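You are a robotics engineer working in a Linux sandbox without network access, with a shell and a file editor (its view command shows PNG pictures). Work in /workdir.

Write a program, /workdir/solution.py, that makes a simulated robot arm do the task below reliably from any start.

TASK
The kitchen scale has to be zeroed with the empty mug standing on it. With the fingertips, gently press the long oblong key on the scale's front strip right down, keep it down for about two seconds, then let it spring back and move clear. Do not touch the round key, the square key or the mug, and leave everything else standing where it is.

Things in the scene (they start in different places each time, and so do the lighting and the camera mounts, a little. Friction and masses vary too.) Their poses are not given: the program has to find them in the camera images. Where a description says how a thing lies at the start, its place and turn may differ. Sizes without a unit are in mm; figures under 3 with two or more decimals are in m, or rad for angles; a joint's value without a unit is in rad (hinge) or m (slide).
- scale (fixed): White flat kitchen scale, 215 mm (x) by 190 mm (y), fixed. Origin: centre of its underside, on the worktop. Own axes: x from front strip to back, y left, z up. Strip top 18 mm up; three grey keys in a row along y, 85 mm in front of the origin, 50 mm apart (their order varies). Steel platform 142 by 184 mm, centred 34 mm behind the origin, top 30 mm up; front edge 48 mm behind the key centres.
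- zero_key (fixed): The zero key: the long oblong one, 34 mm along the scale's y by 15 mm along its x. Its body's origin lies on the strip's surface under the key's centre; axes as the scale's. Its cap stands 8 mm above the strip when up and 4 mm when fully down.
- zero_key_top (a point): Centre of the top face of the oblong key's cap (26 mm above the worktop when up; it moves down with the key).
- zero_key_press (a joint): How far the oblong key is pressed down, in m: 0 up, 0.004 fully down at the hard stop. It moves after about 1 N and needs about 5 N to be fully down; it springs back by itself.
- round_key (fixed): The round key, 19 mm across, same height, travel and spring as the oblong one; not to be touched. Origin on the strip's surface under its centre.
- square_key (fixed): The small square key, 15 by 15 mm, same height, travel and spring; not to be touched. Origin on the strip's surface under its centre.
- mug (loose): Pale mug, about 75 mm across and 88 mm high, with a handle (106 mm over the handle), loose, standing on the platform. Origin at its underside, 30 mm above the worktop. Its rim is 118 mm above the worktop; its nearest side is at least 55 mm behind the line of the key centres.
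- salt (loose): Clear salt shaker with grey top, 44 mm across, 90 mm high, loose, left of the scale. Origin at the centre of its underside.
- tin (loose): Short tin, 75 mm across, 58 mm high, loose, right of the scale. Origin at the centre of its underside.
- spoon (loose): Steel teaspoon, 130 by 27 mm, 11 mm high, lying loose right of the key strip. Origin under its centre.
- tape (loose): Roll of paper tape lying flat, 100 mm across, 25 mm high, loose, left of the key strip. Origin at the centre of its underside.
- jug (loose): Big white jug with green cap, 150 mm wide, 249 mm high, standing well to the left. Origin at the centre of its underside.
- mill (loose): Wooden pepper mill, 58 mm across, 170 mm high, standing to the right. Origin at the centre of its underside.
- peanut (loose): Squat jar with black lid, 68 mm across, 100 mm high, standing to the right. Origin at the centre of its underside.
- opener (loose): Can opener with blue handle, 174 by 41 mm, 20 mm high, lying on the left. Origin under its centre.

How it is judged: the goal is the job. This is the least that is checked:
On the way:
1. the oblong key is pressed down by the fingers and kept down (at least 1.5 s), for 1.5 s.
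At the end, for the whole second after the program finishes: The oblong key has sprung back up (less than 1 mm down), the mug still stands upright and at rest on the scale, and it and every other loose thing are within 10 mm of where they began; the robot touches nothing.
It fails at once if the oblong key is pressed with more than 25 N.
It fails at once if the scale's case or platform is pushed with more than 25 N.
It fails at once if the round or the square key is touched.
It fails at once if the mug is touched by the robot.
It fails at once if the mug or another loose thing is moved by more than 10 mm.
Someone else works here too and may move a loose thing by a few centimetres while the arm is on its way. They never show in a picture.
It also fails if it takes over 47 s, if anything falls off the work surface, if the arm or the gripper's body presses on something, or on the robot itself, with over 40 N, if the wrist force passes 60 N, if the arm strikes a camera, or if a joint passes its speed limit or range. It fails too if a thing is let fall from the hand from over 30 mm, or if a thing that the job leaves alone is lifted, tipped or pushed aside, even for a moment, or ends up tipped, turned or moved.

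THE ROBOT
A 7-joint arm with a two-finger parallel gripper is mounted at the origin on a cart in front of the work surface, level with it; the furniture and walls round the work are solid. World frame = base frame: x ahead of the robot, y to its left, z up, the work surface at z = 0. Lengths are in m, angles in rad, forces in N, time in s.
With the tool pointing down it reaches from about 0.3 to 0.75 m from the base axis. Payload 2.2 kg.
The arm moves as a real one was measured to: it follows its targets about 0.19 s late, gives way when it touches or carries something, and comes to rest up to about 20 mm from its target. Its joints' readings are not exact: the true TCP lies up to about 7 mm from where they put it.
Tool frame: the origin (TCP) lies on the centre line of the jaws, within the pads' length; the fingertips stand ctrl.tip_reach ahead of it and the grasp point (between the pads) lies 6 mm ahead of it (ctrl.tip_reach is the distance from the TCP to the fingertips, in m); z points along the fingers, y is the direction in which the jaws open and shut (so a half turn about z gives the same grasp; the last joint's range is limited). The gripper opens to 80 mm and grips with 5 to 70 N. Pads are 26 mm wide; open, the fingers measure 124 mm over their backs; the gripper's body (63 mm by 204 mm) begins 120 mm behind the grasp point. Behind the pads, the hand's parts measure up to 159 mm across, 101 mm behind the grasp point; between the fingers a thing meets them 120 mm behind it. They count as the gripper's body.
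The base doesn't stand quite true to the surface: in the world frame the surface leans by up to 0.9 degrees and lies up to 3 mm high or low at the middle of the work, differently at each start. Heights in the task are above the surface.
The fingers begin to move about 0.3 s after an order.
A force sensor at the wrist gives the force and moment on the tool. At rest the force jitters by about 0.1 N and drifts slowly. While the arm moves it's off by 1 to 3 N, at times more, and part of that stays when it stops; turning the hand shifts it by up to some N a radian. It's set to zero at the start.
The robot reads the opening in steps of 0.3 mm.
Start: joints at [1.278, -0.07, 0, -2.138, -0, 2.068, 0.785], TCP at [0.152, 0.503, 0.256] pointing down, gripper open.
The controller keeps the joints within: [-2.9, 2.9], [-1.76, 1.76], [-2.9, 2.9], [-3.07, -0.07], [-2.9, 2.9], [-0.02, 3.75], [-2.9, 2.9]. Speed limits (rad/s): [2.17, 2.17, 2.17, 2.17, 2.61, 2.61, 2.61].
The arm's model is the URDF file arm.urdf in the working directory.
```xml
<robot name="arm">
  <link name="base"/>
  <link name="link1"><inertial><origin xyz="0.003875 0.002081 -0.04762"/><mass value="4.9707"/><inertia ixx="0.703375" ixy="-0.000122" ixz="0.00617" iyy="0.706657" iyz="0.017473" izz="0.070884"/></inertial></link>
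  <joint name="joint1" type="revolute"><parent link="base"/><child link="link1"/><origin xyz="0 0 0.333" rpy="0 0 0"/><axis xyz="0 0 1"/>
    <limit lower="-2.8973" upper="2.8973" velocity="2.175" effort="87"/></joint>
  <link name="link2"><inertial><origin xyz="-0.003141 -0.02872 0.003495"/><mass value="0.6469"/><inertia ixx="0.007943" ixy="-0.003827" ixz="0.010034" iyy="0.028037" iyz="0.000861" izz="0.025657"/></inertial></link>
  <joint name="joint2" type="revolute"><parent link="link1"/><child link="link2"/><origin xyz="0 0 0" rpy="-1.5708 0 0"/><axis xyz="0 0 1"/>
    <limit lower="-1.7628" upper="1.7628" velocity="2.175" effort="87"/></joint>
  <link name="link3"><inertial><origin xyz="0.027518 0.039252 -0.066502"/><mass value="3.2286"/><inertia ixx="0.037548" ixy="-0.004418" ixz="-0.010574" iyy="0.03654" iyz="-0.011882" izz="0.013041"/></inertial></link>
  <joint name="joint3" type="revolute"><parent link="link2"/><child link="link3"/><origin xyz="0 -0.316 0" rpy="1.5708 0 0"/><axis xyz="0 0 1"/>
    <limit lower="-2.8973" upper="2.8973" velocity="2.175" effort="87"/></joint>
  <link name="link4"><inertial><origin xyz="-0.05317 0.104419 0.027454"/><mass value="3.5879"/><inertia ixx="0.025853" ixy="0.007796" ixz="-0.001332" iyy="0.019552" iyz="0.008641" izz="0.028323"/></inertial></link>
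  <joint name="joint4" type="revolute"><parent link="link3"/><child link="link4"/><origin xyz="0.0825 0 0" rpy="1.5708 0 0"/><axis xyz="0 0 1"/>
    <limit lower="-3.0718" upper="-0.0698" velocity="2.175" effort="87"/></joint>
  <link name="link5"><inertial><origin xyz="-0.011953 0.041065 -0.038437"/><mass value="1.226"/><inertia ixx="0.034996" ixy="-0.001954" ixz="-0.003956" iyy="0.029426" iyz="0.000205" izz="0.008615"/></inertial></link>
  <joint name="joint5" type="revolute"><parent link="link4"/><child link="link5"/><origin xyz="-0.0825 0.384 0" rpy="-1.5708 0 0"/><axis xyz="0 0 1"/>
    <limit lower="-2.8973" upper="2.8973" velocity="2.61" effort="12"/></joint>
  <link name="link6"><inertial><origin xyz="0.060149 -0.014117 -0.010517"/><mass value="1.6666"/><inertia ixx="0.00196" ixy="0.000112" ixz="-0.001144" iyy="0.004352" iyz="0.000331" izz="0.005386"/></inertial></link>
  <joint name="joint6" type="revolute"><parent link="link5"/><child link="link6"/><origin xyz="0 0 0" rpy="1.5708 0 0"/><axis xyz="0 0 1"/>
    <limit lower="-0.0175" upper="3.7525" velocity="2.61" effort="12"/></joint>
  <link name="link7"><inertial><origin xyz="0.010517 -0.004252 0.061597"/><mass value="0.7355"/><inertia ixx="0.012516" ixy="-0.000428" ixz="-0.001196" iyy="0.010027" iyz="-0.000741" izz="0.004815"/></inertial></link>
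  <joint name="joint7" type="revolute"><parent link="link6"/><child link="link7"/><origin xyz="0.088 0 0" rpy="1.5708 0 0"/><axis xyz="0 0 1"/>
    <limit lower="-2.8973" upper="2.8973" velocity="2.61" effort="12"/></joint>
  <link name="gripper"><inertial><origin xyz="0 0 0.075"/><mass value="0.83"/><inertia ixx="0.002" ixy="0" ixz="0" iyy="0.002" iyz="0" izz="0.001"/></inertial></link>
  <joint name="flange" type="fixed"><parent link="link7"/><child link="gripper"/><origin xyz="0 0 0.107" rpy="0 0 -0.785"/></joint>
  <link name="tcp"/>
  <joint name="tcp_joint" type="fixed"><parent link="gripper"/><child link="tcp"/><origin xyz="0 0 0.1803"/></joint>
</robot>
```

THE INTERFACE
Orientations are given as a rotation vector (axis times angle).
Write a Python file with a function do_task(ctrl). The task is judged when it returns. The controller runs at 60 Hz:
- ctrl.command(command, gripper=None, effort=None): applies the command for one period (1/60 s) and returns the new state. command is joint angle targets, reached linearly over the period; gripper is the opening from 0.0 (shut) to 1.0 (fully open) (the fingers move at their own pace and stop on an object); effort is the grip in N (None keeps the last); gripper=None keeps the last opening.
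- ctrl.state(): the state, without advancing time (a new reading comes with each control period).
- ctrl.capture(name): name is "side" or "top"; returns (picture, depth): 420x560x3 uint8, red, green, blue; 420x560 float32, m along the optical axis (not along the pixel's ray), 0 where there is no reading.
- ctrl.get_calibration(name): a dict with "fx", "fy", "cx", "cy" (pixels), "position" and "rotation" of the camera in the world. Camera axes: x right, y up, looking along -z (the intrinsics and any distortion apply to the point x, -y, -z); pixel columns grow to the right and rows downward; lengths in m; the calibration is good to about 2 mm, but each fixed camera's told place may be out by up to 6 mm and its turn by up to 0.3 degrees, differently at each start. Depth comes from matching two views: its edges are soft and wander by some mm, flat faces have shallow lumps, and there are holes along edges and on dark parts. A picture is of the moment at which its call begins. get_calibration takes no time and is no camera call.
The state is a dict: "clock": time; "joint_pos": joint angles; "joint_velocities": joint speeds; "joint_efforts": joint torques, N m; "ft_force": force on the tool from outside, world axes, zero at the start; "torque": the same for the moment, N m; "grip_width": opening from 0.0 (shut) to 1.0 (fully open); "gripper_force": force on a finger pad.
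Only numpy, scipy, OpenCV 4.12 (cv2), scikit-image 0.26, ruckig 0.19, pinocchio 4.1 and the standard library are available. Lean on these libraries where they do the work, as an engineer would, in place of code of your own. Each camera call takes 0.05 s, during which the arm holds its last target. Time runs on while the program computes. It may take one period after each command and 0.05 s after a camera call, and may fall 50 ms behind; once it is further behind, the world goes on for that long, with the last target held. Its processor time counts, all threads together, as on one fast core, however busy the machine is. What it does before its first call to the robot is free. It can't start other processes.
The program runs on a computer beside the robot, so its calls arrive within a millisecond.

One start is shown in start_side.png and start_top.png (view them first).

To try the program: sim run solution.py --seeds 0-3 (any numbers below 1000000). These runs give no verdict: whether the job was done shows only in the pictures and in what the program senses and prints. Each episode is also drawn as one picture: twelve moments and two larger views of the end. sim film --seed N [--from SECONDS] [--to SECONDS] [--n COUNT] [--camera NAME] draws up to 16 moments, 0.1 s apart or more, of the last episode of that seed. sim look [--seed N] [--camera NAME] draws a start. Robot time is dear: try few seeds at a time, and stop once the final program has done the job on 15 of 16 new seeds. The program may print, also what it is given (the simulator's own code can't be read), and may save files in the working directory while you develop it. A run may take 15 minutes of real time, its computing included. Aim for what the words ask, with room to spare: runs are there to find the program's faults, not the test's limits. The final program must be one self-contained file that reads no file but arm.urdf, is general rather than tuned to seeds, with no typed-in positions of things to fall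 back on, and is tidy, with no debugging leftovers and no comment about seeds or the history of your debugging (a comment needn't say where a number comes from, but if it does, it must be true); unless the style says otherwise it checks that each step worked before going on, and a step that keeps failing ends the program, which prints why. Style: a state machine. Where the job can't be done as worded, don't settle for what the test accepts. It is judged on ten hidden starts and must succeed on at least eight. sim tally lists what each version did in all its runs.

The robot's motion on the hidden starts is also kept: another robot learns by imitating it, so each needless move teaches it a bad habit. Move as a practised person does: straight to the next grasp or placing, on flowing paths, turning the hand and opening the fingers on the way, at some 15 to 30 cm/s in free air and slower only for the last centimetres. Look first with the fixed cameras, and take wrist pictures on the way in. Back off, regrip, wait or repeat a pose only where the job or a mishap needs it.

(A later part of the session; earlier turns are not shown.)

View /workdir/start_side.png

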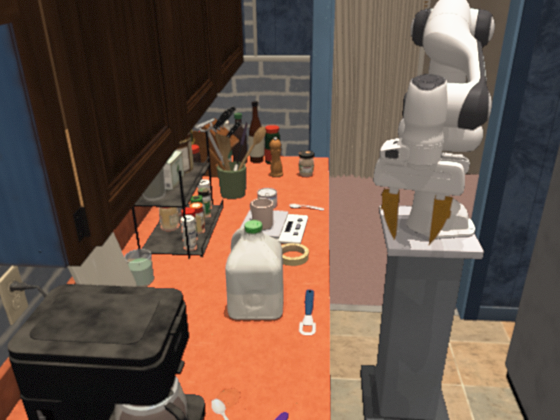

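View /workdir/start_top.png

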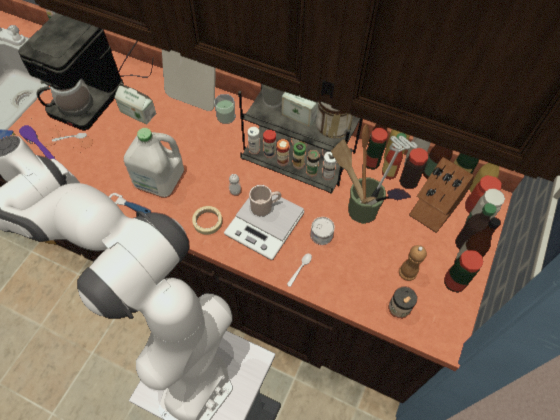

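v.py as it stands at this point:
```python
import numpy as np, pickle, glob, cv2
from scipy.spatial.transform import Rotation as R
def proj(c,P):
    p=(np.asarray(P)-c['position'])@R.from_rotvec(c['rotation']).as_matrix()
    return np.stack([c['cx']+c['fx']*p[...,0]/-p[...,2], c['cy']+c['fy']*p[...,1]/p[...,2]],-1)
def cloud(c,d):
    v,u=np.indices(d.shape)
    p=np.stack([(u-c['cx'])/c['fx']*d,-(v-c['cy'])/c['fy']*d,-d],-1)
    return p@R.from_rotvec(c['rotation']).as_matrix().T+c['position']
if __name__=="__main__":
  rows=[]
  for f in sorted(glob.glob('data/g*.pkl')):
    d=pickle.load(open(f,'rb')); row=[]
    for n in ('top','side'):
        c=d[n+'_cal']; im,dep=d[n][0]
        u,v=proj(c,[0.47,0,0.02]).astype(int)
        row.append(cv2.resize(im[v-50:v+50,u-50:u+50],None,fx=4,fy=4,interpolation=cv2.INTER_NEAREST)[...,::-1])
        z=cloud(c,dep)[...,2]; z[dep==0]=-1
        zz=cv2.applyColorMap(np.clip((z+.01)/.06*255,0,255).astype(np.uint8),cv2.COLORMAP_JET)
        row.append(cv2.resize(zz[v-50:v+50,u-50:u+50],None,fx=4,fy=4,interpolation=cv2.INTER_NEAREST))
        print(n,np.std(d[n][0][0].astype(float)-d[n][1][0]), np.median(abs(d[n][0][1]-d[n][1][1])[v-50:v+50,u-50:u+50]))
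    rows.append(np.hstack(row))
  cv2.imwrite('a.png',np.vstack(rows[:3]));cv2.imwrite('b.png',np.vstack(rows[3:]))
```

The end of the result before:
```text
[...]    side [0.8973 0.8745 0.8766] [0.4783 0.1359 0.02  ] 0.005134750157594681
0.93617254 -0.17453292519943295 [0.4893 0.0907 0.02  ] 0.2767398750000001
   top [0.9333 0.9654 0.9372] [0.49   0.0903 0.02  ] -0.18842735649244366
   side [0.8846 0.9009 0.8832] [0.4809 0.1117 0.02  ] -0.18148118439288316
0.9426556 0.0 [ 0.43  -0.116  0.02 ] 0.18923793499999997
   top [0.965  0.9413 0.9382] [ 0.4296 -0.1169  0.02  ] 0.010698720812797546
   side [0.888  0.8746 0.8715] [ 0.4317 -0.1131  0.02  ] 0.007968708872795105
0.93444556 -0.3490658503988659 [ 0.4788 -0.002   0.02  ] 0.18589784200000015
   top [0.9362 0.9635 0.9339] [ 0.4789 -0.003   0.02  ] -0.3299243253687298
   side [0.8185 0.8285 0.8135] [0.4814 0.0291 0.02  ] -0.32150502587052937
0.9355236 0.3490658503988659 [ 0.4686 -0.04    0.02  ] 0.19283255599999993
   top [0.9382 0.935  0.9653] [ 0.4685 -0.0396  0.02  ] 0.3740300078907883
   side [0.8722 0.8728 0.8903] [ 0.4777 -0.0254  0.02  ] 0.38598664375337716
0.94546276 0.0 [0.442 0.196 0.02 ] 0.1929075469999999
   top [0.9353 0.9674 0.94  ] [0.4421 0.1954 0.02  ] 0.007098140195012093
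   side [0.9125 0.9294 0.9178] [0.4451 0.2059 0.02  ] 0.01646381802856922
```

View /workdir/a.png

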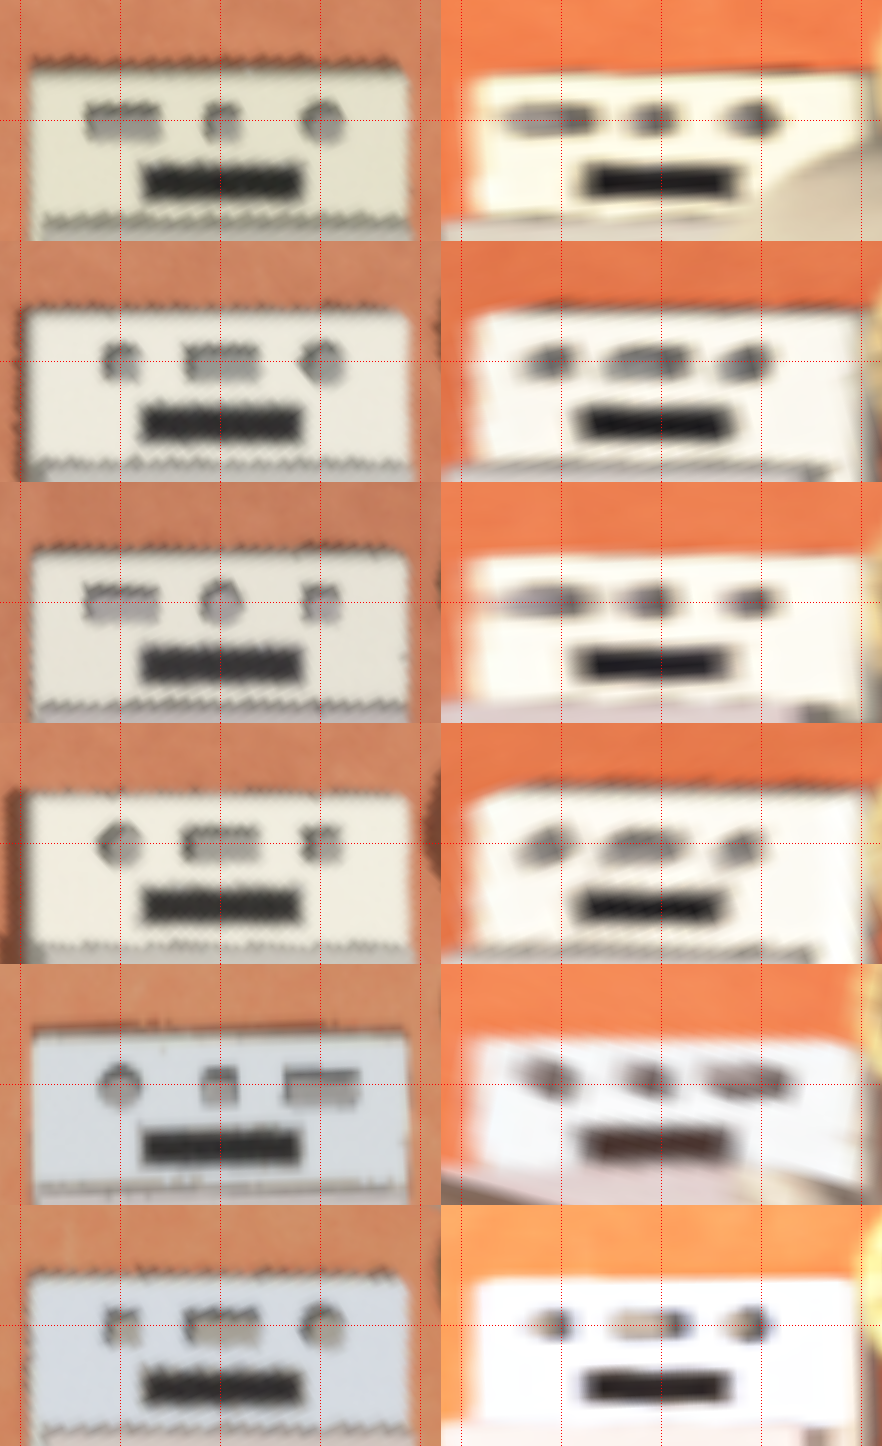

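```bash
cd /workdir; (sed -n '/^import/p;/^from/p;/^def proj/,/^if __name/p' v.py | grep -v __name; sed '/^if __name/,$d;/^from v/d' per.py; cat <<'E'
import pinocchio as pin, time
M=pin.buildModelFromUrdf('arm.urdf');D=M.createData();F=M.getFrameId('tcp')
def fk(q):
    pin.framesForwardKinematics(M,D,q);T=D.oMf[F];return T.translation+T.rotation[:,2]*.025,T.rotation.copy()
def ik(q,p,yaw):
    Rd=R.from_euler('z',yaw).as_matrix()@np.diag([1,-1,-1]);q=q.copy()
    for _ in range(3):
        J=pin.computeFrameJacobian(M,D,q,F,pin.LOCAL_WORLD_ALIGNED);x,Rm=fk(q)
        e=np.r_[p-Rd[:,2]*.025-(x-Rm[:,2]*.025),pin.log3(Rd@Rm.T)]
        idx=[0,1,3,4,5,6];q[idx]+=np.linalg.solve(J[:,idx],e)
    return q
def do_task(ctrl):
    d={'log':[],'shots':[]}
    for n in ('top','side'): d[n]=[ctrl.capture(n)];d[n+'_cal']=ctrl.get_calibration(n)
    s,yaw,o=find(d['top'][0][0],d['top_cal'])
    rs=[refine(d['top'][0][0],d['top_cal'],o,yaw,k) for k in (-1,0,1)];k=int(np.argmax([r[0] for r in rs]))
    _,o,yaw=rs[k];key=o+R.from_euler('z',yaw).apply([0,.05*(k-1),.006]);d['key']=key;d['yaw']=yaw
    st=ctrl.state();q=st['joint_pos'].copy();p0,R0=fk(q);y0=np.arctan2(R0[1,0],R0[0,0])
    def step(p,y,tag):
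        nonlocal q,st
        q=ik(q,p,y);st=ctrl.command(q,gripper=0.,effort=30)
        d['log'].append((tag,p.copy(),q.copy(),fk(st['joint_pos'])[0],st))
    def shot(): d['shots'].append([(ctrl.state(),ctrl.capture(n)) for n in ('top','side')])
    p3=key+[0,0,.035];p2=p3+[0,0,.15];p1=p0+.4*(p2-p0)
    for t in np.linspace(0,1,190):
        u=t**3*(10-15*t+6*t*t)
        step((1-u)**3*p0+3*u*(1-u)**2*p1+3*u*u*(1-u)*p2+u**3*p3,y0+(yaw-y0)*min(1,u*1.0),0)
    for i in range(40): step(p3,yaw,1)
    shot();c=np.zeros(3)
    for i in range(80):
        c+=2./60*(p3-fk(st['joint_pos'])[0]);step(p3+c,yaw,2)
    shot();f0=st['ft_force'].copy();p=p3.copy()
    for i in range(300):
        p[2]-=.02/60;c[:2]+=2./60*(p3-fk(st['joint_pos'])[0])[:2];step(p+c,yaw,3)
        if st['ft_force'][2]-f0[2]>8 or p[2]<-.02:break
    for i in range(60): step(p+c,yaw,4)
    shot()
    for i in range(60): p[2]+=.001;step(p+c,yaw,5)
    pickle.dump(d,open(f"data/e{int(time.time()*1000)}.pkl","wb"))
E
) > exp.py; sim run exp.py --seeds 3-4; cat > l.py <<'E'
from v import *
np.set_printoptions(precision=1,suppress=True,linewidth=200)
rows=[]
for f in sorted(glob.glob('data/e*.pkl')):
    d=pickle.load(open(f,'rb'));print(d['key']*1e3)
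    for i,(tag,p,q,x,st) in enumerate(d['log']):
        if i%(12 if tag<3 else 5)==0: print(tag,'%.2f'%st['clock'],(p-d['key'])*1e3,(x-d['key'])*1e3,st['ft_force'],st['torque']*100,(st['joint_pos']-q)*1e3,'%.2f'%st['grip_width'])
    for j,n in enumerate(('top','side')):
        u,v=proj(d[n+'_cal'],d['key']+[0,0,.05]).astype(int)
        rows.append(np.hstack([cv2.resize(s[j][1][0][v-35:v+35,u-40:u+40,::-1],None,fx=6,fy=6,interpolation=0) for s in d['shots'][1:]]))
cv2.imwrite('a.png',np.vstack(rows))
E
python l.py; ls pics
```

View /workdir/a.png

```text
seed 3: ran (11.63 s, 0.07 s of it while the program computed)
  peaks (forces smoothed over 0.04 s; joint_speed as a share of its limit): {'wrist_N': 8.77, 'joint_speed': 0.74}
seed 4: ran (11.24 s, 0.09 s of it while the program computed)
  peaks (forces smoothed over 0.04 s; joint_speed as a share of its limit): {'wrist_N': 8.96, 'joint_speed': 0.5}
seed 3 drawn, picture: /workdir/pics/film_8_3.png
seed 4 drawn, picture: /workdir/pics/film_8_4.png
2 run
[ 430.1 -166.9   26. ]
0 0.18 [-278.7  669.1  202.8] [-278.7  669.1  202.8] [ 0.  -0.3  0.1] [1.2 0.1 0.8] [-0.   3.7  0.   5.3 -0.  -5.9 -0. ] 1.00
0 0.38 [-277.9  667.2  202.8] [-278.9  668.6  202.2] [0.  0.3 0. ] [-0.6 -0.9  0. ] [ 2.4  8.5  0.   9.6  0.  -6.8 -0.5] 1.00
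0 0.58 [-273.1  655.5  202.4] [-279.1  667.1  200.5] [-0.6  0.1  0.3] [ 2.8  2.7 -0.1] [ 18.2  37.   -0.5  39.5   0.  -11.7  -3.1] 0.90
0 0.78 [-261.3  627.3  201.7] [-274.1  658.8  196.1] [-0.8  1.1 -0.9] [13.7  4.9  0. ] [ 47.2  98.1  -3.   99.1   0.  -20.7  -5.8] 0.66
0 0.98 [-241.   578.6  200.2] [-259.3  632.1  193.7] [-0.3  1.  -0.6] [16.7  3.1  1.8] [ 83.7 161.1  -5.3 158.1   0.  -27.5   1.2] 0.41
0 1.18 [-211.8  508.5  197.6] [-235.4  583.8  194.1] [-0.2  0.4 -0.5] [17.1  2.7  0.8] [139.1 208.4  -7.9 194.1   0.  -21.5  39. ] 0.17
0 1.38 [-174.9  420.   192.7] [-202.3  513.9  193.4] [-1.   0.7  0.7] [16.5  3.4  0.8] [218.7 219.9 -12.1 187.8   0.   -1.3 106.3] 0.01
0 1.58 [-133.6  320.8  184.2] [-160.9  423.6  189.7] [-0.9 -0.   0.7] [ 9.8 -3.7  0.3] [297.2 154.7 -20.2 130.   -0.    2.6 164.1] 0.01
0 1.78 [-92.6 222.3 170.4] [-122.7  319.3  182.2] [ 0.6 -0.3 -0.3] [-3.5 -3.9 -0.1] [312.8   7.  -25.3  40.2   0.  -49.6 168.2] 0.01
0 1.98 [-56.8 136.3 150.7] [-89.7 218.7 171.9] [ 0.8 -1.1  0.2] [-9.1  1.2 -0.4] [ 247.7 -138.1  -25.3  -44.3    0.   -96.2  104.8] 0.01
0 2.18 [-29.8  71.5 125.9] [-63.4 134.1 152.7] [-0.2 -1.3 -0.4] [-13.4   9.6  -0.3] [ 161.4 -206.   -25.4 -103.5    0.   -86.8   28.3] 0.01
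0 2.38 [-12.7  30.4  98.5] [-40.3  72.4 127.8] [-0.3 -0.5  1. ] [-9.  4. -1.] [  97.7 -184.6  -25.3  -98.8    0.   -71.9  -23.2] 0.01
0 2.58 [-4.   9.6 72.7] [-23.2  31.3  98.4] [ 0.6 -1.6 -1. ] [-8.9  2.2 -0.1] [  54.1 -128.8  -25.3  -63.6   -0.   -61.2  -72.4] 0.01
0 2.78 [-0.8  1.9 52.4] [-14.2  10.5  70.1] [ 0.3 -1.7 -0.4] [-4.1  1.2 -1.6] [ 31.2 -78.1 -25.3 -34.5   0.  -48.8 -77.1] 0.01
0 2.98 [-0.1  0.2 40.1] [-10.3   3.7  49. ] [ 0.2 -1.  -0.6] [ 0.7  1.5 -1.2] [ 24.2 -42.4 -25.3 -20.4   0.  -32.5 -59.3] 0.01
0 3.18 [-0.   0.  35.5] [-9.   2.6 36.9] [ 0.2 -0.7 -0.5] [ 2.2  0.9 -0.9] [ 23.  -19.5 -24.8 -16.3   0.  -15.9 -38.2] 0.01
1 3.38 [ 0.  0. 35.] [-8.4  2.4 32.8] [-0.2 -0.9 -0.3] [4.6 2.3 0.2] [ 23.   -8.7 -24.4 -15.3   0.   -6.8 -25.1] 0.01
1 3.58 [ 0.  0. 35.] [-7.9  2.2 32.8] [-0.3 -0.7 -0.3] [ 2.3  0.1 -0.5] [ 23.   -8.  -24.4 -14.4   0.   -6.2 -22.3] 0.01
1 3.78 [ 0.  0. 35.] [-7.7  2.1 33. ] [-0.3 -0.8 -0.1] [ 3.8  1.3 -1.7] [ 22.9  -8.  -24.4 -14.   -0.   -6.2 -21.8] 0.01
1 3.98 [ 0.  0. 35.] [-7.7  2.1 33. ] [-0.3 -0.8 -0.3] [ 3.   1.9 -0.7] [ 22.9  -8.  -24.4 -14.    0.   -6.2 -21.7] 0.01
2 4.28 [ 2.8 -0.8 35.7] [-7.4  2.  33.2] [-0.3 -0.5 -0.3] [ 5.5  3.7 -0.7] [ 22.3 -13.4 -24.3 -23.3  -0.   -1.7 -22.3] 0.01
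2 4.48 [ 5.4 -1.5 36.3] [-4.7  1.2 34.4] [-0.2 -0.5  0.1] [ 3.4  3.4 -0.2] [ 21.6 -16.7 -24.  -26.4   0.    1.8 -22.5] 0.01
2 4.68 [ 6.7 -1.7 36.4] [-1.8  0.2 34.8] [ 0.1 -0.5 -0.1] [ 4.1  2.8 -0.1] [ 21.2 -14.6 -23.5 -23.2  -0.    3.3 -22.4] 0.01
2 4.88 [ 7.1 -1.7 36.5] [-0.3 -0.3 34.6] [-0.3 -0.6 -0. ] [ 4.6  2.7 -0.5] [ 20.8 -10.9 -23.2 -19.7   0.    3.8 -22.4] 0.01
2 5.08 [ 7.  -1.6 36.7] [ 0.3 -0.4 34.5] [-0.1 -0.8 -0.3] [3.1 3.7 0. ] [ 20.6  -8.6 -23.  -17.8   0.    4.3 -22.4] 0.01
2 5.28 [ 6.9 -1.4 36.9] [ 0.4 -0.3 34.5] [ 0.1 -0.6 -0.6] [ 2.7  3.7 -1.1] [ 20.4  -7.6 -22.8 -17.1   0.    4.7 -22.4] 0.01
3 5.55 [ 6.7 -1.3 36.7] [ 0.4 -0.3 34.5] [-0.  -0.7 -0.4] [ 5.3  3.3 -0.6] [ 20.3  -7.7 -22.7 -16.5   0.    4.  -22.3] 0.01
3 5.63 [ 6.7 -1.3 35. ] [ 0.4 -0.3 34.5] [ 0.  -0.7 -0.3] [ 4.9  2.8 -0.8] [ 20.3 -11.4 -22.7 -15.6   0.   -0.6 -22.3] 0.01
3 5.72 [ 6.6 -1.2 33.4] [ 0.4 -0.2 34.4] [-0.1 -0.5  0.1] [4.2 3.2 0.2] [ 20.2 -14.9 -22.6 -14.8   0.   -5.2 -22.3] 0.01
3 5.80 [ 6.6 -1.2 31.7] [ 0.1 -0.1 33.9] [ 0.1 -0.6 -0.2] [3.9 2.2 0.1] [ 20.2 -17.6 -22.6 -14.    0.   -9.8 -22.3] 0.01
3 5.88 [ 6.6 -1.2 30. ] [-0.5  0.1 32.8] [-0.1 -0.2 -0.3] [ 4.6  3.4 -0.5] [ 20.2 -19.3 -22.6 -13.5   0.  -14.2 -22.3] 0.01
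3 5.97 [ 6.7 -1.2 28.4] [-0.9  0.2 31.4] [ 0.1 -0.3 -0.1] [ 3.9  1.7 -1.1] [ 20.1 -20.2 -22.6 -13.4   0.  -17.  -22.4] 0.01
3 6.05 [ 6.9 -1.3 26.7] [-1.   0.2 29.8] [-0.1 -0.7  0.1] [ 3.5  2.7 -1.6] [ 20.1 -20.5 -22.6 -13.5   0.  -18.  -22.4] 0.01
3 6.13 [ 7.  -1.3 25. ] [-1.   0.2 28. ] [ 0.1 -0.6 -0. ] [ 3.5  1.6 -1.1] [ 20.  -20.4 -22.6 -13.6   0.  -18.2 -22.4] 0.01
3 6.22 [ 7.2 -1.3 23.4] [-0.9  0.2 26.2] [-0.4 -0.8  0.1] [3.2 2.5 0.3] [ 20.  -20.2 -22.5 -13.7   0.  -18.1 -22.4] 0.01
3 6.30 [ 7.3 -1.3 21.7] [-0.8  0.1 24.5] [ 0.  -0.9  0.2] [3.8 1.2 0. ] [ 19.9 -20.  -22.5 -13.8   0.  -18.  -22.4] 0.01
3 6.38 [ 7.5 -1.4 20. ] [-0.7  0.1 22.8] [ 0.2 -0.6 -0.1] [4.5 1.8 0.3] [ 19.9 -19.9 -22.4 -13.8   0.  -17.9 -22.4] 0.01
3 6.47 [ 7.6 -1.4 18.4] [-0.6  0.  21.1] [ 0.1 -0.6 -0.1] [ 4.6  2.4 -0.4] [ 19.8 -19.8 -22.4 -13.8   0.  -17.9 -22.4] 0.01
3 6.55 [ 7.6 -1.4 16.7] [-0.5 -0.  19.5] [-0.1 -0.6 -0.2] [ 2.8  1.  -1.1] [ 19.7 -19.8 -22.3 -13.7   0.  -17.9 -22.4] 0.01
3 6.63 [ 7.7 -1.4 15. ] [-0.4 -0.  17.8] [ 0.4 -0.1  0.1] [3.8 3.  0.1] [ 19.7 -19.8 -22.3 -13.6   0.  -18.  -22.4] 0.01
3 6.72 [ 7.8 -1.4 13.4] [-0.3 -0.1 16.2] [-0.1 -0.5 -0.1] [ 3.8  0.8 -0.5] [ 19.6 -19.8 -22.2 -13.5   0.  -18.1 -22.4] 0.01
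3 6.80 [ 7.8 -1.4 11.7] [-0.2 -0.1 14.6] [-0.1 -1.  -0.1] [3.9 1.8 0.8] [ 19.6 -19.7 -22.2 -13.4   0.  -18.1 -22.4] 0.01
3 6.88 [ 7.8 -1.3 10. ] [-0.1 -0.1 12.9] [-0.  -0.8 -0.3] [3.9 1.8 0.3] [ 19.5 -19.6 -22.1 -13.2   0.  -18.3 -22.4] 0.01
3 6.97 [ 7.9 -1.3  8.4] [-0.1 -0.2 11.3] [ 0.1 -0.5 -0.1] [ 2.8  1.4 -0.9] [ 19.4 -19.5 -22.1 -13.    0.  -18.4 -22.4] 0.01
3 7.05 [ 7.9 -1.3  6.7] [ 0.  -0.2  9.7] [ 0.1 -0.7  0.1] [ 4.4  2.8 -0.7] [ 19.4 -19.4 -22.  -12.8   0.  -18.5 -22.4] 0.01
3 7.13 [ 7.9 -1.2  5. ] [ 0.  -0.2  8. ] [ 0.2 -0.9 -0.6] [ 4.9  1.4 -0.1] [ 19.3 -19.3 -22.  -12.6   0.  -18.6 -22.4] 0.01
3 7.22 [ 7.9 -1.2  3.4] [ 0.1 -0.2  6.4] [ 0.2 -0.9 -0.5] [ 4.   2.1 -1. ] [ 19.3 -19.2 -21.9 -12.4   0.  -18.8 -22.4] 0.01
3 7.30 [ 7.8 -1.2  1.7] [ 0.1 -0.2  4.7] [ 0.1 -0.7 -0.3] [3.9 3.4 0.3] [ 19.2 -19.1 -21.8 -12.2   0.  -18.9 -22.5] 0.01
3 7.38 [ 7.8 -1.1  0. ] [ 0.2 -0.3  3.1] [-0.1 -0.7 -0.2] [ 2.7  1.8 -0.3] [ 19.1 -18.9 -21.8 -11.9   0.  -19.1 -22.4] 0.01
3 7.47 [ 7.8 -1.1 -1.6] [ 0.2 -0.3  1.5] [ 0.  -0.6 -0.3] [ 3.5  2.  -1.7] [ 19.  -18.8 -21.7 -11.7   0.  -19.2 -22.4] 0.01
3 7.55 [ 7.7 -1.  -3.3] [ 0.2 -0.3 -0.2] [ 0.2 -0.8 -0.5] [5.7 1.9 0.4] [ 19.  -18.7 -21.7 -11.5   0.  -19.3 -22.4] 0.01
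3 7.63 [ 7.7 -1.  -5. ] [ 0.2 -0.3 -1.8] [ 0.4 -0.7 -0.3] [ 3.3  0.9 -1.2] [ 18.9 -18.7 -21.6 -11.3   0.  -19.5 -22.4] 0.01
3 7.72 [ 7.7 -0.9 -6.6] [ 0.3 -0.3 -3.3] [-0.5 -0.8  1.3] [11.1 13.3 -0.1] [ 18.9 -18.9 -21.6 -11.2   0.  -19.6 -22.4] 0.01
3 7.80 [ 7.6 -0.9 -8.3] [ 0.4 -0.3 -4.2] [-0.7 -0.8  2. ] [13.2 22.8 -1.2] [ 18.8 -20.7 -21.5 -11.    0.  -21.5 -22.4] 0.01
3 7.88 [  7.5  -0.8 -10. ] [ 0.4 -0.3 -4.8] [-0.9 -0.5  2.9] [17.5 28.7 -0.7] [ 18.7 -23.4 -21.4 -10.8   0.  -24.3 -22.4] 0.01
3 7.97 [  7.5  -0.8 -11.6] [ 0.4 -0.3 -5.3] [-0.9 -0.2  3.3] [20.2 37.6 -1. ] [ 18.7 -26.2 -21.4 -10.6   0.  -27.2 -22.5] 0.01
3 8.05 [  7.4  -0.7 -13.3] [ 0.5 -0.3 -6. ] [-1.2 -0.3  3.9] [22.9 44.3  0. ] [ 18.7 -28.6 -21.3 -10.4   0.  -29.7 -22.5] 0.01
3 8.13 [  7.3  -0.7 -15. ] [ 0.5 -0.3 -6.8] [-1.7 -0.4  4.6] [26.8 51.5 -1.2] [ 18.6 -30.7 -21.3 -10.2   0.  -31.8 -22.5] 0.01
3 8.22 [  7.2  -0.6 -16.6] [ 0.6 -0.3 -7.5] [-2.6  0.2  7.7] [39.7 83.1 -0.4] [ 18.6 -33.2 -21.3 -10.    0.  -34.3 -22.5] 0.01
4 8.30 [  7.2  -0.6 -17. ] [ 0.6 -0.3 -7.5] [-2.8  0.3  8. ] [39.2 88.   0.5] [ 18.6 -34.1 -21.2 -10.    0.  -35.1 -22.5] 0.01
4 8.38 [  7.2  -0.6 -17. ] [ 0.6 -0.3 -7.5] [-2.9  0.1  8. ] [41.  90.2 -0.1] [ 18.6 -34.1 -21.2 -10.    0.  -35.1 -22.5] 0.01
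4 8.47 [  7.2  -0.6 -17. ] [ 0.6 -0.3 -7.5] [-2.8  0.2  8. ] [41.  90.1  0.3] [ 18.6 -34.1 -21.2 -10.    0.  -35.1 -22.5] 0.01
4 8.55 [  7.2  -0.6 -17. ] [ 0.6 -0.3 -7.5] [-2.9 -0.   7.8] [40.9 90.9  0.4] [ 18.6 -34.1 -21.3 -10.    0.  -35.1 -22.5] 0.01
4 8.63 [  7.2  -0.6 -17. ] [ 0.6 -0.3 -7.5] [-2.8  0.5  7.5] [40.8 90.3  0.4] [ 18.6 -34.1 -21.3 -10.    0.  -35.1 -22.5] 0.01
4 8.72 [  7.2  -0.6 -17. ] [ 0.6 -0.3 -7.5] [-3.2  0.4  7.9] [41.1 88.3  0.8] [ 18.6 -34.1 -21.2 -10.    0.  -35.1 -22.5] 0.01
4 8.80 [  7.2  -0.6 -17. ] [ 0.6 -0.3 -7.4] [-2.8  0.4  7.9] [40.7 88.8  0.3] [ 18.6 -34.1 -21.2 -10.   -0.  -35.1 -22.5] 0.01
4 8.88 [  7.2  -0.6 -17. ] [ 0.6 -0.3 -7.5] [-3.   0.1  7.8] [40.5 88.8 -0.2] [ 18.6 -34.1 -21.2  -9.9   0.  -35.1 -22.5] 0.01
4 8.97 [  7.2  -0.6 -17. ] [ 0.6 -0.3 -7.5] [-2.8  0.1  7.8] [41.4 89.4 -0.5] [ 18.6 -34.1 -21.2 -10.    0.  -35.1 -22.5] 0.01
4 9.05 [  7.2  -0.6 -17. ] [ 0.6 -0.3 -7.5] [-3.   0.4  7.7] [41.4 90.3 -0.2] [ 18.6 -34.1 -21.2 -10.    0.  -35.1 -22.5] 0.01
4 9.13 [  7.2  -0.6 -17. ] [ 0.6 -0.3 -7.5] [-2.6  0.2  7.6] [41.  89.4  0.3] [ 18.6 -34.1 -21.2 -10.    0.  -35.1 -22.5] 0.01
4 9.22 [  7.2  -0.6 -17. ] [ 0.6 -0.3 -7.5] [-3.   0.4  7.8] [40.9 88.7  1.4] [ 18.6 -34.1 -21.2 -10.    0.  -35.1 -22.5] 0.01
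5 9.40 [  7.2  -0.6 -13. ] [ 0.6 -0.3 -7.5] [-2.9  0.2  8. ] [41.5 88.9  0.1] [ 18.6 -23.3 -21.3  -9.6   0.  -24.7 -22.5] 0.01
5 9.48 [ 7.2 -0.6 -8. ] [ 0.6 -0.3 -7.5] [-3.   0.3  8.1] [40.3 90.3 -0.5] [ 18.6 -10.1 -21.3  -9.4   0.  -11.6 -22.5] 0.01
5 9.57 [ 7.2 -0.6 -3. ] [ 0.7 -0.4 -7.4] [-3.1  0.3  7.8] [43.6 98.3  0.6] [ 18.6   3.1 -21.2  -9.3  -0.    1.5 -22.5] 0.01
5 9.65 [ 7.2 -0.6  2. ] [ 0.9 -0.4 -7.1] [-3.2  0.2  5. ] [ 42.9 101.4  -0.4] [ 18.6  15.5 -21.2  -9.4   0.   14.7 -22.5] 0.01
5 9.73 [ 7.2 -0.6  7. ] [ 1.3 -0.6 -6.5] [-2.7  0.1  4. ] [36.2 90.8  0.7] [ 18.6  27.  -21.3  -9.8   0.   28.  -22.5] 0.01
5 9.82 [ 7.2 -0.6 12. ] [ 2.3 -0.9 -4.9] [-1.6  0.   2.5] [27.1 63.6 -0.4] [ 18.6  36.3 -21.2 -10.5   0.   41.4 -22.5] 0.01
5 9.90 [ 7.2 -0.6 17. ] [ 4.  -1.6 -2.3] [-0.3 -0.8  0. ] [ 7.3 10.  -0.1] [ 18.6  43.5 -21.2 -10.8   0.   54.3 -22.5] 0.01
5 9.98 [ 7.2 -0.6 22. ] [ 6.1 -2.3  0.9] [ 0.  -1.1 -0.7] [5.2 3.  0.1] [ 18.6  50.1 -21.2  -9.6   0.   64.5 -22.4] 0.01
5 10.07 [ 7.2 -0.6 27. ] [ 7.4 -2.7  4.7] [ 0.2 -0.3 -0.8] [4.3 4.8 0.4] [ 18.6  54.9 -21.1  -7.8   0.   69.  -22.3] 0.01
5 10.15 [ 7.2 -0.6 32. ] [ 8.2 -2.9  9.1] [ 0.1 -0.9 -0.6] [ 3.8  4.8 -0.7] [ 18.6  57.2 -21.1  -6.6   0.   70.5 -22.3] 0.01
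5 10.23 [ 7.2 -0.6 37. ] [ 8.7 -3.  14.1] [ 0.1 -1.4 -0.5] [ 5.1  4.7 -1.6] [ 18.6  57.5 -21.1  -6.2   0.   70.7 -22.3] 0.01
5 10.32 [ 7.2 -0.6 42. ] [ 8.9 -3.1 19.3] [-0.2 -1.2 -0.5] [4.1 4.  0.2] [ 18.6  56.6 -21.1  -6.6   0.   70.5 -22.3] 0.01
[450.2   7.   26. ]
0 0.21 [-298.8  495.2  202.8] [-298.8  495.2  202.8] [0.1 0.2 0.1] [ 0.5 -0.6  0.4] [-0.   3.7 -0.   5.3  0.  -6.  -0. ] 1.00
0 0.41 [-298.   493.8  202.8] [-299.   494.8  202.2] [0.1 0.3 0.1] [ 1.8 -1.   0.1] [ 2.3  7.2  0.   8.1 -0.  -6.6  0.2] 1.00
0 0.61 [-292.8  485.2  202.4] [-299.2  493.6  200.8] [0.1 0.2 0.1] [4.2 2.2 0.4] [ 16.9  26.8  -0.3  28.6   0.  -10.3   1.7] 0.90
0 0.81 [-280.2  464.3  201.7] [-294.4  487.9  197.1] [-0.   0.7  0.6] [11.2  4.3  0.1] [ 43.9  71.1  -2.7  72.3   0.  -18.    7.5] 0.66
0 1.01 [-258.4  428.2  200.2] [-279.6  468.7  194. ] [-0.4  1.2 -0.4] [14.   2.   2.3] [ 74.9 117.8  -4.4 117.7   0.  -27.   24.9] 0.41
0 1.21 [-227.1  376.3  197.5] [-255.3  433.   193.6] [-0.6  0.9 -0.1] [15.6  4.8  0.5] [116.  146.7  -6.2 145.7   0.  -31.2  58.3] 0.17
0 1.41 [-187.6  310.8  192.7] [-221.1  379.8  192.5] [ 0.4  1.  -0.4] [15.6  2.1  0.8] [164.4 148.9  -9.5 146.6  -0.  -32.3  90.4] 0.01
0 1.61 [-143.3  237.4  184.2] [-179.5  311.7  188.7] [-0.5  0.   0.4] [10.4 -0.5  0.3] [205.9 111.1 -14.1 116.6   0.  -39.9 117. ] 0.01
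0 1.81 [-99.3 164.5 170.4] [-135.7  235.8  180.9] [0.9 1.  0.1] [ 5.8 -2.3  0.1] [216.3  35.6 -17.3  65.    0.  -57.7 119.2] 0.01
0 2.01 [-60.9 100.9 150.7] [-95.  161.4 168.2] [-0.   0.1  1. ] [-2.1 -4.6 -0.1] [185.9 -45.9 -17.8  12.6   0.  -75.6  89. ] 0.01
0 2.21 [-31.9  52.9 125.9] [-61.9  97.4 152. ] [-0.4  0.5  1.5] [-4.5 -3.3 -1. ] [ 134.2 -105.8  -17.8  -22.8   -0.   -86.2   44.2] 0.01
0 2.41 [-13.6  22.5  98.5] [-38.5  50.4 125.3] [-0.2  0.3 -0.4] [-5.4  1.3 -1.3] [  85.8 -117.9  -17.8  -39.9    0.   -77.3    7.7] 0.01
0 2.61 [-4.3  7.1 72.7] [-23.4  21.3  96.1] [-0.   0.5  0.4] [-1.1  0.2 -1.6] [  50.2 -100.1  -17.8  -36.3    0.   -66.5  -23.4] 0.01
0 2.81 [-0.9  1.4 52.4] [-14.1   5.7  70. ] [ 0.1  0.8 -0. ] [-0.3 -0.5 -0.8] [ 27.  -71.6 -17.8 -24.7  -0.  -53.4 -50.8] 0.01
0 3.01 [-0.1  0.1 40.1] [-10.4   0.6  49.5] [ 0.   1.4 -0.4] [ 3.3  0.1 -1.1] [ 18.6 -43.2 -17.8 -18.4   0.  -34.9 -46.1] 0.01
0 3.21 [-0.   0.  35.5] [-9.3  0.  37.2] [0.6 1.4 0. ] [ 5.6  0.9 -1.5] [ 17.9 -20.6 -17.8 -16.4   0.  -16.6 -32.1] 0.01
1 3.41 [ 0.  0. 35.] [-8.7 -0.  32.8] [0.4 1.4 0.1] [6.8 1.7 0.4] [ 17.9  -9.1 -17.8 -15.4   0.   -6.9 -23.2] 0.01
1 3.61 [ 0.  0. 35.] [-8.2 -0.  32.8] [0.2 1.5 0.2] [ 6.9 -0.4  0.2] [ 17.9  -8.1 -17.8 -14.3   0.   -6.2 -21.1] 0.01
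1 3.81 [ 0.  0. 35.] [-7.9 -0.  33. ] [0.2 1.2 0.1] [ 5.8  1.3 -0.8] [ 17.9  -8.1 -17.8 -13.9   0.   -6.2 -20.8] 0.01
1 4.01 [ 0.  0. 35.] [-7.9 -0.  33. ] [0.1 1.3 0.2] [ 7.3  0.9 -1.4] [ 17.9  -8.1 -17.8 -13.9   0.   -6.2 -20.8] 0.01
2 4.31 [ 2.9  0.  35.7] [-7.6 -0.  33.2] [-0.1  1.1  0. ] [ 7.   2.6 -0.6] [ 18.  -13.6 -17.8 -23.1   0.   -2.  -20.7] 0.01
2 4.51 [ 5.5  0.  36.2] [-4.8  0.  34.4] [ 0.3  1.3 -0.2] [ 6.4  2.8 -0.1] [ 18.1 -16.9 -17.8 -26.1   0.    1.4 -20.6] 0.01
2 4.71 [ 6.8  0.  36.4] [-1.8  0.  34.9] [0.1 1.3 0. ] [ 7.3  2.2 -1.4] [ 18.2 -14.8 -17.8 -22.9   0.    2.8 -20.5] 0.01
2 4.91 [ 7.2 -0.  36.5] [-0.2  0.  34.6] [ 0.1  1.1 -0.3] [ 6.7  1.4 -0.2] [ 18.2 -11.  -17.8 -19.4   0.    3.4 -20.5] 0.01
2 5.11 [ 7.1 -0.  36.6] [ 0.4  0.  34.5] [-0.3  1.5 -0.1] [ 7.2  3.4 -1. ] [ 18.2  -8.8 -17.8 -17.6   0.    3.8 -20.4] 0.01
2 5.31 [ 7.  -0.  36.8] [ 0.5  0.  34.5] [ 0.   1.3 -0.1] [ 6.8  2.8 -0.5] [ 18.2  -7.8 -17.8 -16.9   0.    4.2 -20.4] 0.01
3 5.58 [ 6.8 -0.1 36.7] [ 0.5  0.  34.5] [-0.   1.2 -0.2] [ 6.   1.7 -1.2] [ 18.3  -7.9 -17.8 -16.3   0.    3.6 -20.4] 0.01
3 5.66 [ 6.7 -0.1 35. ] [ 0.5  0.  34.5] [-0.1  1.7 -0.2] [ 7.3  3.1 -0.4] [ 18.3 -11.7 -17.8 -15.5   0.   -1.1 -20.4] 0.01
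3 5.74 [ 6.6 -0.1 33.3] [ 0.4  0.  34.4] [0.1 1.2 0.2] [ 7.1  3.1 -2.1] [ 18.3 -15.4 -17.8 -14.6   0.   -5.9 -20.4] 0.01
3 5.83 [ 6.6 -0.1 31.7] [ 0.1  0.  33.9] [0.1 1.2 0.2] [ 6.8  2.2 -0.3] [ 18.3 -18.1 -17.8 -13.9   0.  -10.6 -20.4] 0.01
3 5.91 [ 6.6 -0.1 30. ] [-0.5 -0.  32.8] [-0.3  1.2  0.1] [ 7.4  3.3 -0.6] [ 18.3 -19.9 -17.8 -13.4   0.  -15.1 -20.3] 0.01
3 5.99 [ 6.7 -0.1 28.3] [-0.9 -0.  31.4] [-0.1  1.1  0.2] [ 7.4  4.  -0.8] [ 18.3 -20.8 -17.8 -13.3   0.  -17.6 -20.4] 0.01
3 6.08 [ 6.9 -0.1 26.7] [-0.9 -0.  29.8] [ 0.1  1.2 -0. ] [ 6.5  1.3 -0.7] [ 18.3 -21.1 -17.8 -13.3   0.  -18.5 -20.4] 0.01
3 6.16 [ 7.  -0.1 25. ] [-0.9 -0.1 28. ] [ 0.1  1.1 -0.4] [ 5.7  0.4 -1.1] [ 18.3 -20.9 -17.8 -13.4   0.  -18.7 -20.4] 0.01
3 6.24 [ 7.2 -0.1 23.3] [-0.8 -0.1 26.2] [-0.   1.2  0.1] [6.5 1.2 0. ] [ 18.3 -20.6 -17.8 -13.4   0.  -18.6 -20.4] 0.01
3 6.33 [ 7.3 -0.  21.7] [-0.7 -0.1 24.5] [-0.2  1.1  0. ] [6.4 1.8 0.6] [ 18.3 -20.4 -17.8 -13.4   0.  -18.5 -20.4] 0.01
3 6.41 [ 7.4 -0.  20. ] [-0.6 -0.1 22.8] [0.3 1.  0.1] [ 4.5  2.8 -1.7] [ 18.2 -20.2 -17.8 -13.4   0.  -18.4 -20.5] 0.01
3 6.49 [ 7.5 -0.  18.3] [-0.4 -0.1 21.1] [0.2 1.3 0.2] [ 5.7  1.5 -0.6] [ 18.2 -20.1 -17.8 -13.3   0.  -18.4 -20.5] 0.01
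3 6.58 [ 7.6  0.  16.7] [-0.3 -0.2 19.5] [ 0.1  1.5 -0.1] [ 6.4  1.8 -1.4] [ 18.1 -20.1 -17.8 -13.2   0.  -18.5 -20.5] 0.01
3 6.66 [ 7.6  0.1 15. ] [-0.2 -0.2 17.9] [-0.2  1.   0.2] [6.1 1.9 0.3] [ 18.1 -20.  -17.8 -13.    0.  -18.6 -20.6] 0.01
3 6.74 [ 7.6  0.1 13.3] [-0.1 -0.2 16.2] [-0.   1.4  0.2] [ 5.6  0.8 -0.9] [ 18.  -19.9 -17.8 -12.8   0.  -18.7 -20.7] 0.01
3 6.83 [ 7.7  0.1 11.7] [-0.  -0.2 14.6] [0.1 1.3 0.2] [ 6.1  0.5 -1. ] [ 17.9 -19.8 -17.8 -12.7   0.  -18.9 -20.8] 0.01
3 6.91 [ 7.7  0.2 10. ] [ 0.1 -0.3 13. ] [0.2 1.4 0.1] [ 6.3  1.1 -0.2] [ 17.8 -19.7 -17.8 -12.4   0.  -19.  -20.8] 0.01
3 6.99 [7.7 0.2 8.3] [ 0.1 -0.3 11.3] [0.4 1.1 0.1] [ 6.7  0.8 -0.4] [ 17.7 -19.6 -17.8 -12.2   0.  -19.2 -20.9] 0.01
3 7.08 [7.6 0.3 6.7] [ 0.2 -0.3  9.7] [-0.1  1.   0.3] [ 6.5  3.1 -1.9] [ 17.6 -19.4 -17.8 -11.9   0.  -19.3 -21. ] 0.01
3 7.16 [7.6 0.3 5. ] [ 0.2 -0.3  8.1] [0.1 1.1 0.2] [ 6.5  1.4 -1.6] [ 17.5 -19.3 -17.8 -11.6   0.  -19.5 -21.1] 0.01
3 7.24 [7.5 0.4 3.3] [ 0.3 -0.3  6.4] [0.1 1.2 0.2] [ 7.1  0.8 -1.6] [ 17.4 -19.1 -17.8 -11.3   0.  -19.7 -21.1] 0.01
3 7.33 [7.5 0.4 1.7] [ 0.4 -0.4  5. ] [-0.   1.5  1.9] [12.  17.4 -0.6] [ 17.3 -19.6 -17.8 -11.    0.  -20.2 -21.3] 0.01
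3 7.41 [ 7.4  0.5 -0. ] [ 0.4 -0.4  4.2] [-0.7  1.5  2.4] [15.2 27.6 -0.2] [ 17.1 -21.6 -17.8 -10.7   0.  -22.5 -21.4] 0.01
3 7.49 [ 7.4  0.5 -1.7] [ 0.5 -0.4  3.7] [-1.1  1.5  2.9] [16.4 35.8 -0.6] [ 17.  -24.4 -17.8 -10.4   0.  -25.6 -21.5] 0.01
3 7.58 [ 7.3  0.6 -3.3] [ 0.5 -0.4  3.1] [-1.4  1.7  3.6] [19.6 44.1 -0.1] [ 16.9 -27.1 -17.8 -10.1   0.  -28.5 -21.6] 0.01
3 7.66 [ 7.2  0.7 -5. ] [ 0.5 -0.4  2.3] [-1.6  1.9  4.5] [21.  52.5 -0.4] [ 16.7 -29.4 -17.8  -9.8   0.  -31.  -21.8] 0.01
3 7.74 [ 7.1  0.7 -6.7] [ 0.6 -0.4  1.5] [-1.8  1.7  4.7] [25.  59.7 -0.9] [ 16.5 -31.4 -17.8  -9.5   0.  -33.3 -21.9] 0.01
3 7.83 [ 7.   0.8 -8.3] [ 0.7 -0.4  1. ] [-2.6  1.8  7.8] [30.9 93.2 -0.4] [ 16.4 -34.3 -17.8  -9.2   0.  -36.2 -22. ] 0.01
4 7.91 [ 7.   0.8 -8.7] [ 0.7 -0.4  1. ] [-3.1  2.   7.8] [ 30.1 100.1   1.2] [ 16.4 -35.2 -17.8  -9.2   0.  -37.  -22.1] 0.01
4 7.99 [ 7.   0.8 -8.7] [ 0.7 -0.4  1. ] [-3.1  2.   8.2] [ 31.1 102.    1. ] [ 16.4 -35.1 -17.8  -9.2   0.  -37.  -22.1] 0.01
4 8.07 [ 7.   0.8 -8.7] [ 0.7 -0.4  1. ] [-3.2  2.   8.1] [ 30.6 101.3   0.1] [ 16.4 -35.1 -17.8  -9.2   0.  -36.9 -22.1] 0.01
4 8.16 [ 7.   0.8 -8.7] [ 0.7 -0.4  1. ] [-3.   2.1  8. ] [ 29.2 101.8   0.3] [ 16.4 -35.1 -17.8  -9.2   0.  -36.9 -22.1] 0.01
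4 8.24 [ 7.   0.8 -8.7] [ 0.7 -0.4  1. ] [-3.   2.   8.1] [ 30.3 101.1   0.7] [ 16.4 -35.1 -17.8  -9.2   0.  -36.9 -22.1] 0.01
4 8.32 [ 7.   0.8 -8.7] [ 0.7 -0.4  1. ] [-3.1  2.1  8.2] [ 29.9 101.3  -0. ] [ 16.4 -35.1 -17.8  -9.2   0.  -36.9 -22.1] 0.01
4 8.41 [ 7.   0.8 -8.7] [ 0.7 -0.4  1. ] [-3.2  2.   8.2] [ 30.1 102.    0.7] [ 16.4 -35.1 -17.8  -9.2   0.  -36.9 -22.1] 0.01
4 8.49 [ 7.   0.8 -8.7] [ 0.7 -0.4  1. ] [-3.1  2.1  8.5] [ 30.2 101.5   0.4] [ 16.4 -35.1 -17.8  -9.2   0.  -36.9 -22.1] 0.01
4 8.57 [ 7.   0.8 -8.7] [ 0.7 -0.4  1. ] [-3.   2.1  8.1] [ 30.3 102.4   1.3] [ 16.4 -35.1 -17.8  -9.2   0.  -37.  -22.1] 0.01
4 8.66 [ 7.   0.8 -8.7] [ 0.7 -0.4  1. ] [-3.1  2.   8.3] [ 30.2 102.4   0.5] [ 16.4 -35.1 -17.8  -9.2   0.  -36.9 -22.1] 0.01
4 8.74 [ 7.   0.8 -8.7] [ 0.7 -0.4  1. ] [-3.   1.9  8. ] [ 30.  101.4   0.3] [ 16.4 -35.1 -17.8  -9.2   0.  -37.  -22.1] 0.01
4 8.82 [ 7.   0.8 -8.7] [ 0.7 -0.4  1. ] [-3.1  1.9  8.2] [ 30.1 102.4   0.8] [ 16.4 -35.1 -17.8  -9.2   0.  -37.  -22.1] 0.01
5 9.01 [ 7.   0.8 -4.7] [ 0.7 -0.4  1. ] [-3.2  1.8  8. ] [ 29.5 102.9   1.7] [ 16.4 -24.3 -17.8  -9.1   0.  -26.1 -22.1] 0.01
5 9.09 [7.  0.8 0.3] [ 0.7 -0.4  1. ] [-3.   2.1  8.2] [ 29.6 102.1   1.4] [ 16.4 -10.8 -17.8  -9.3   0.  -12.5 -22.1] 0.01
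5 9.18 [7.  0.8 5.3] [ 0.8 -0.4  1. ] [-3.2  2.   8. ] [ 29.2 107.1   0.1] [ 16.4   2.5 -17.8  -9.5   0.    1.1 -22.1] 0.01
5 9.26 [ 7.   0.8 10.3] [ 1.  -0.4  1.4] [-3.   1.7  5.8] [19.2 97.1  0.2] [ 16.4  14.9 -17.8 -10.    0.   14.8 -22.1] 0.01
5 9.34 [ 7.   0.8 15.3] [ 1.5 -0.4  2.1] [-2.7  1.2  4.3] [12.1 88.1  0.1] [ 16.4  26.3 -17.8 -10.8   0.   28.6 -22.1] 0.01
5 9.43 [ 7.   0.8 20.3] [ 2.7 -0.4  3.7] [-1.9  1.6  2.8] [ 6.9 60.6  0.7] [ 16.4  35.6 -17.8 -11.7   0.   42.4 -22. ] 0.01
5 9.51 [ 7.   0.8 25.3] [ 4.6 -0.3  6.3] [-0.3  1.1  0.1] [ 7.5  7.9 -0.4] [ 16.4  43.1 -17.8 -12.    0.   55.7 -21.9] 0.01
5 9.59 [ 7.   0.8 30.3] [ 6.7 -0.2  9.4] [-0.4  1.  -0. ] [ 6.6  3.7 -0.5] [ 16.4  50.  -17.8 -10.8   0.   65.7 -21.8] 0.01
5 9.68 [ 7.   0.8 35.3] [ 7.9 -0.2 13.1] [ 0.3  1.2 -0. ] [ 7.6  3.9 -0.6] [ 16.4  55.  -17.8  -9.2  -0.   70.2 -21.8] 0.01
5 9.76 [ 7.   0.8 40.3] [ 8.7 -0.1 17.5] [-0.1  1.  -0.2] [ 7.5  4.4 -0.9] [ 16.4  57.4 -17.8  -8.    0.   71.7 -21.8] 0.01
5 9.84 [ 7.   0.8 45.3] [ 9.1 -0.  22.4] [0.  1.1 0. ] [ 7.9  4.2 -1.1] [ 16.4  57.8 -17.8  -7.7   0.   71.9 -21.8] 0.01
5 9.93 [ 7.   0.8 50.3] [ 9.4  0.  27.6] [0.1 1.3 0. ] [ 7.6  4.4 -1.6] [ 16.4  56.9 -17.8  -8.1   0.   71.6 -21.7] 0.01
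film_8_3.png
film_8_4.png
```

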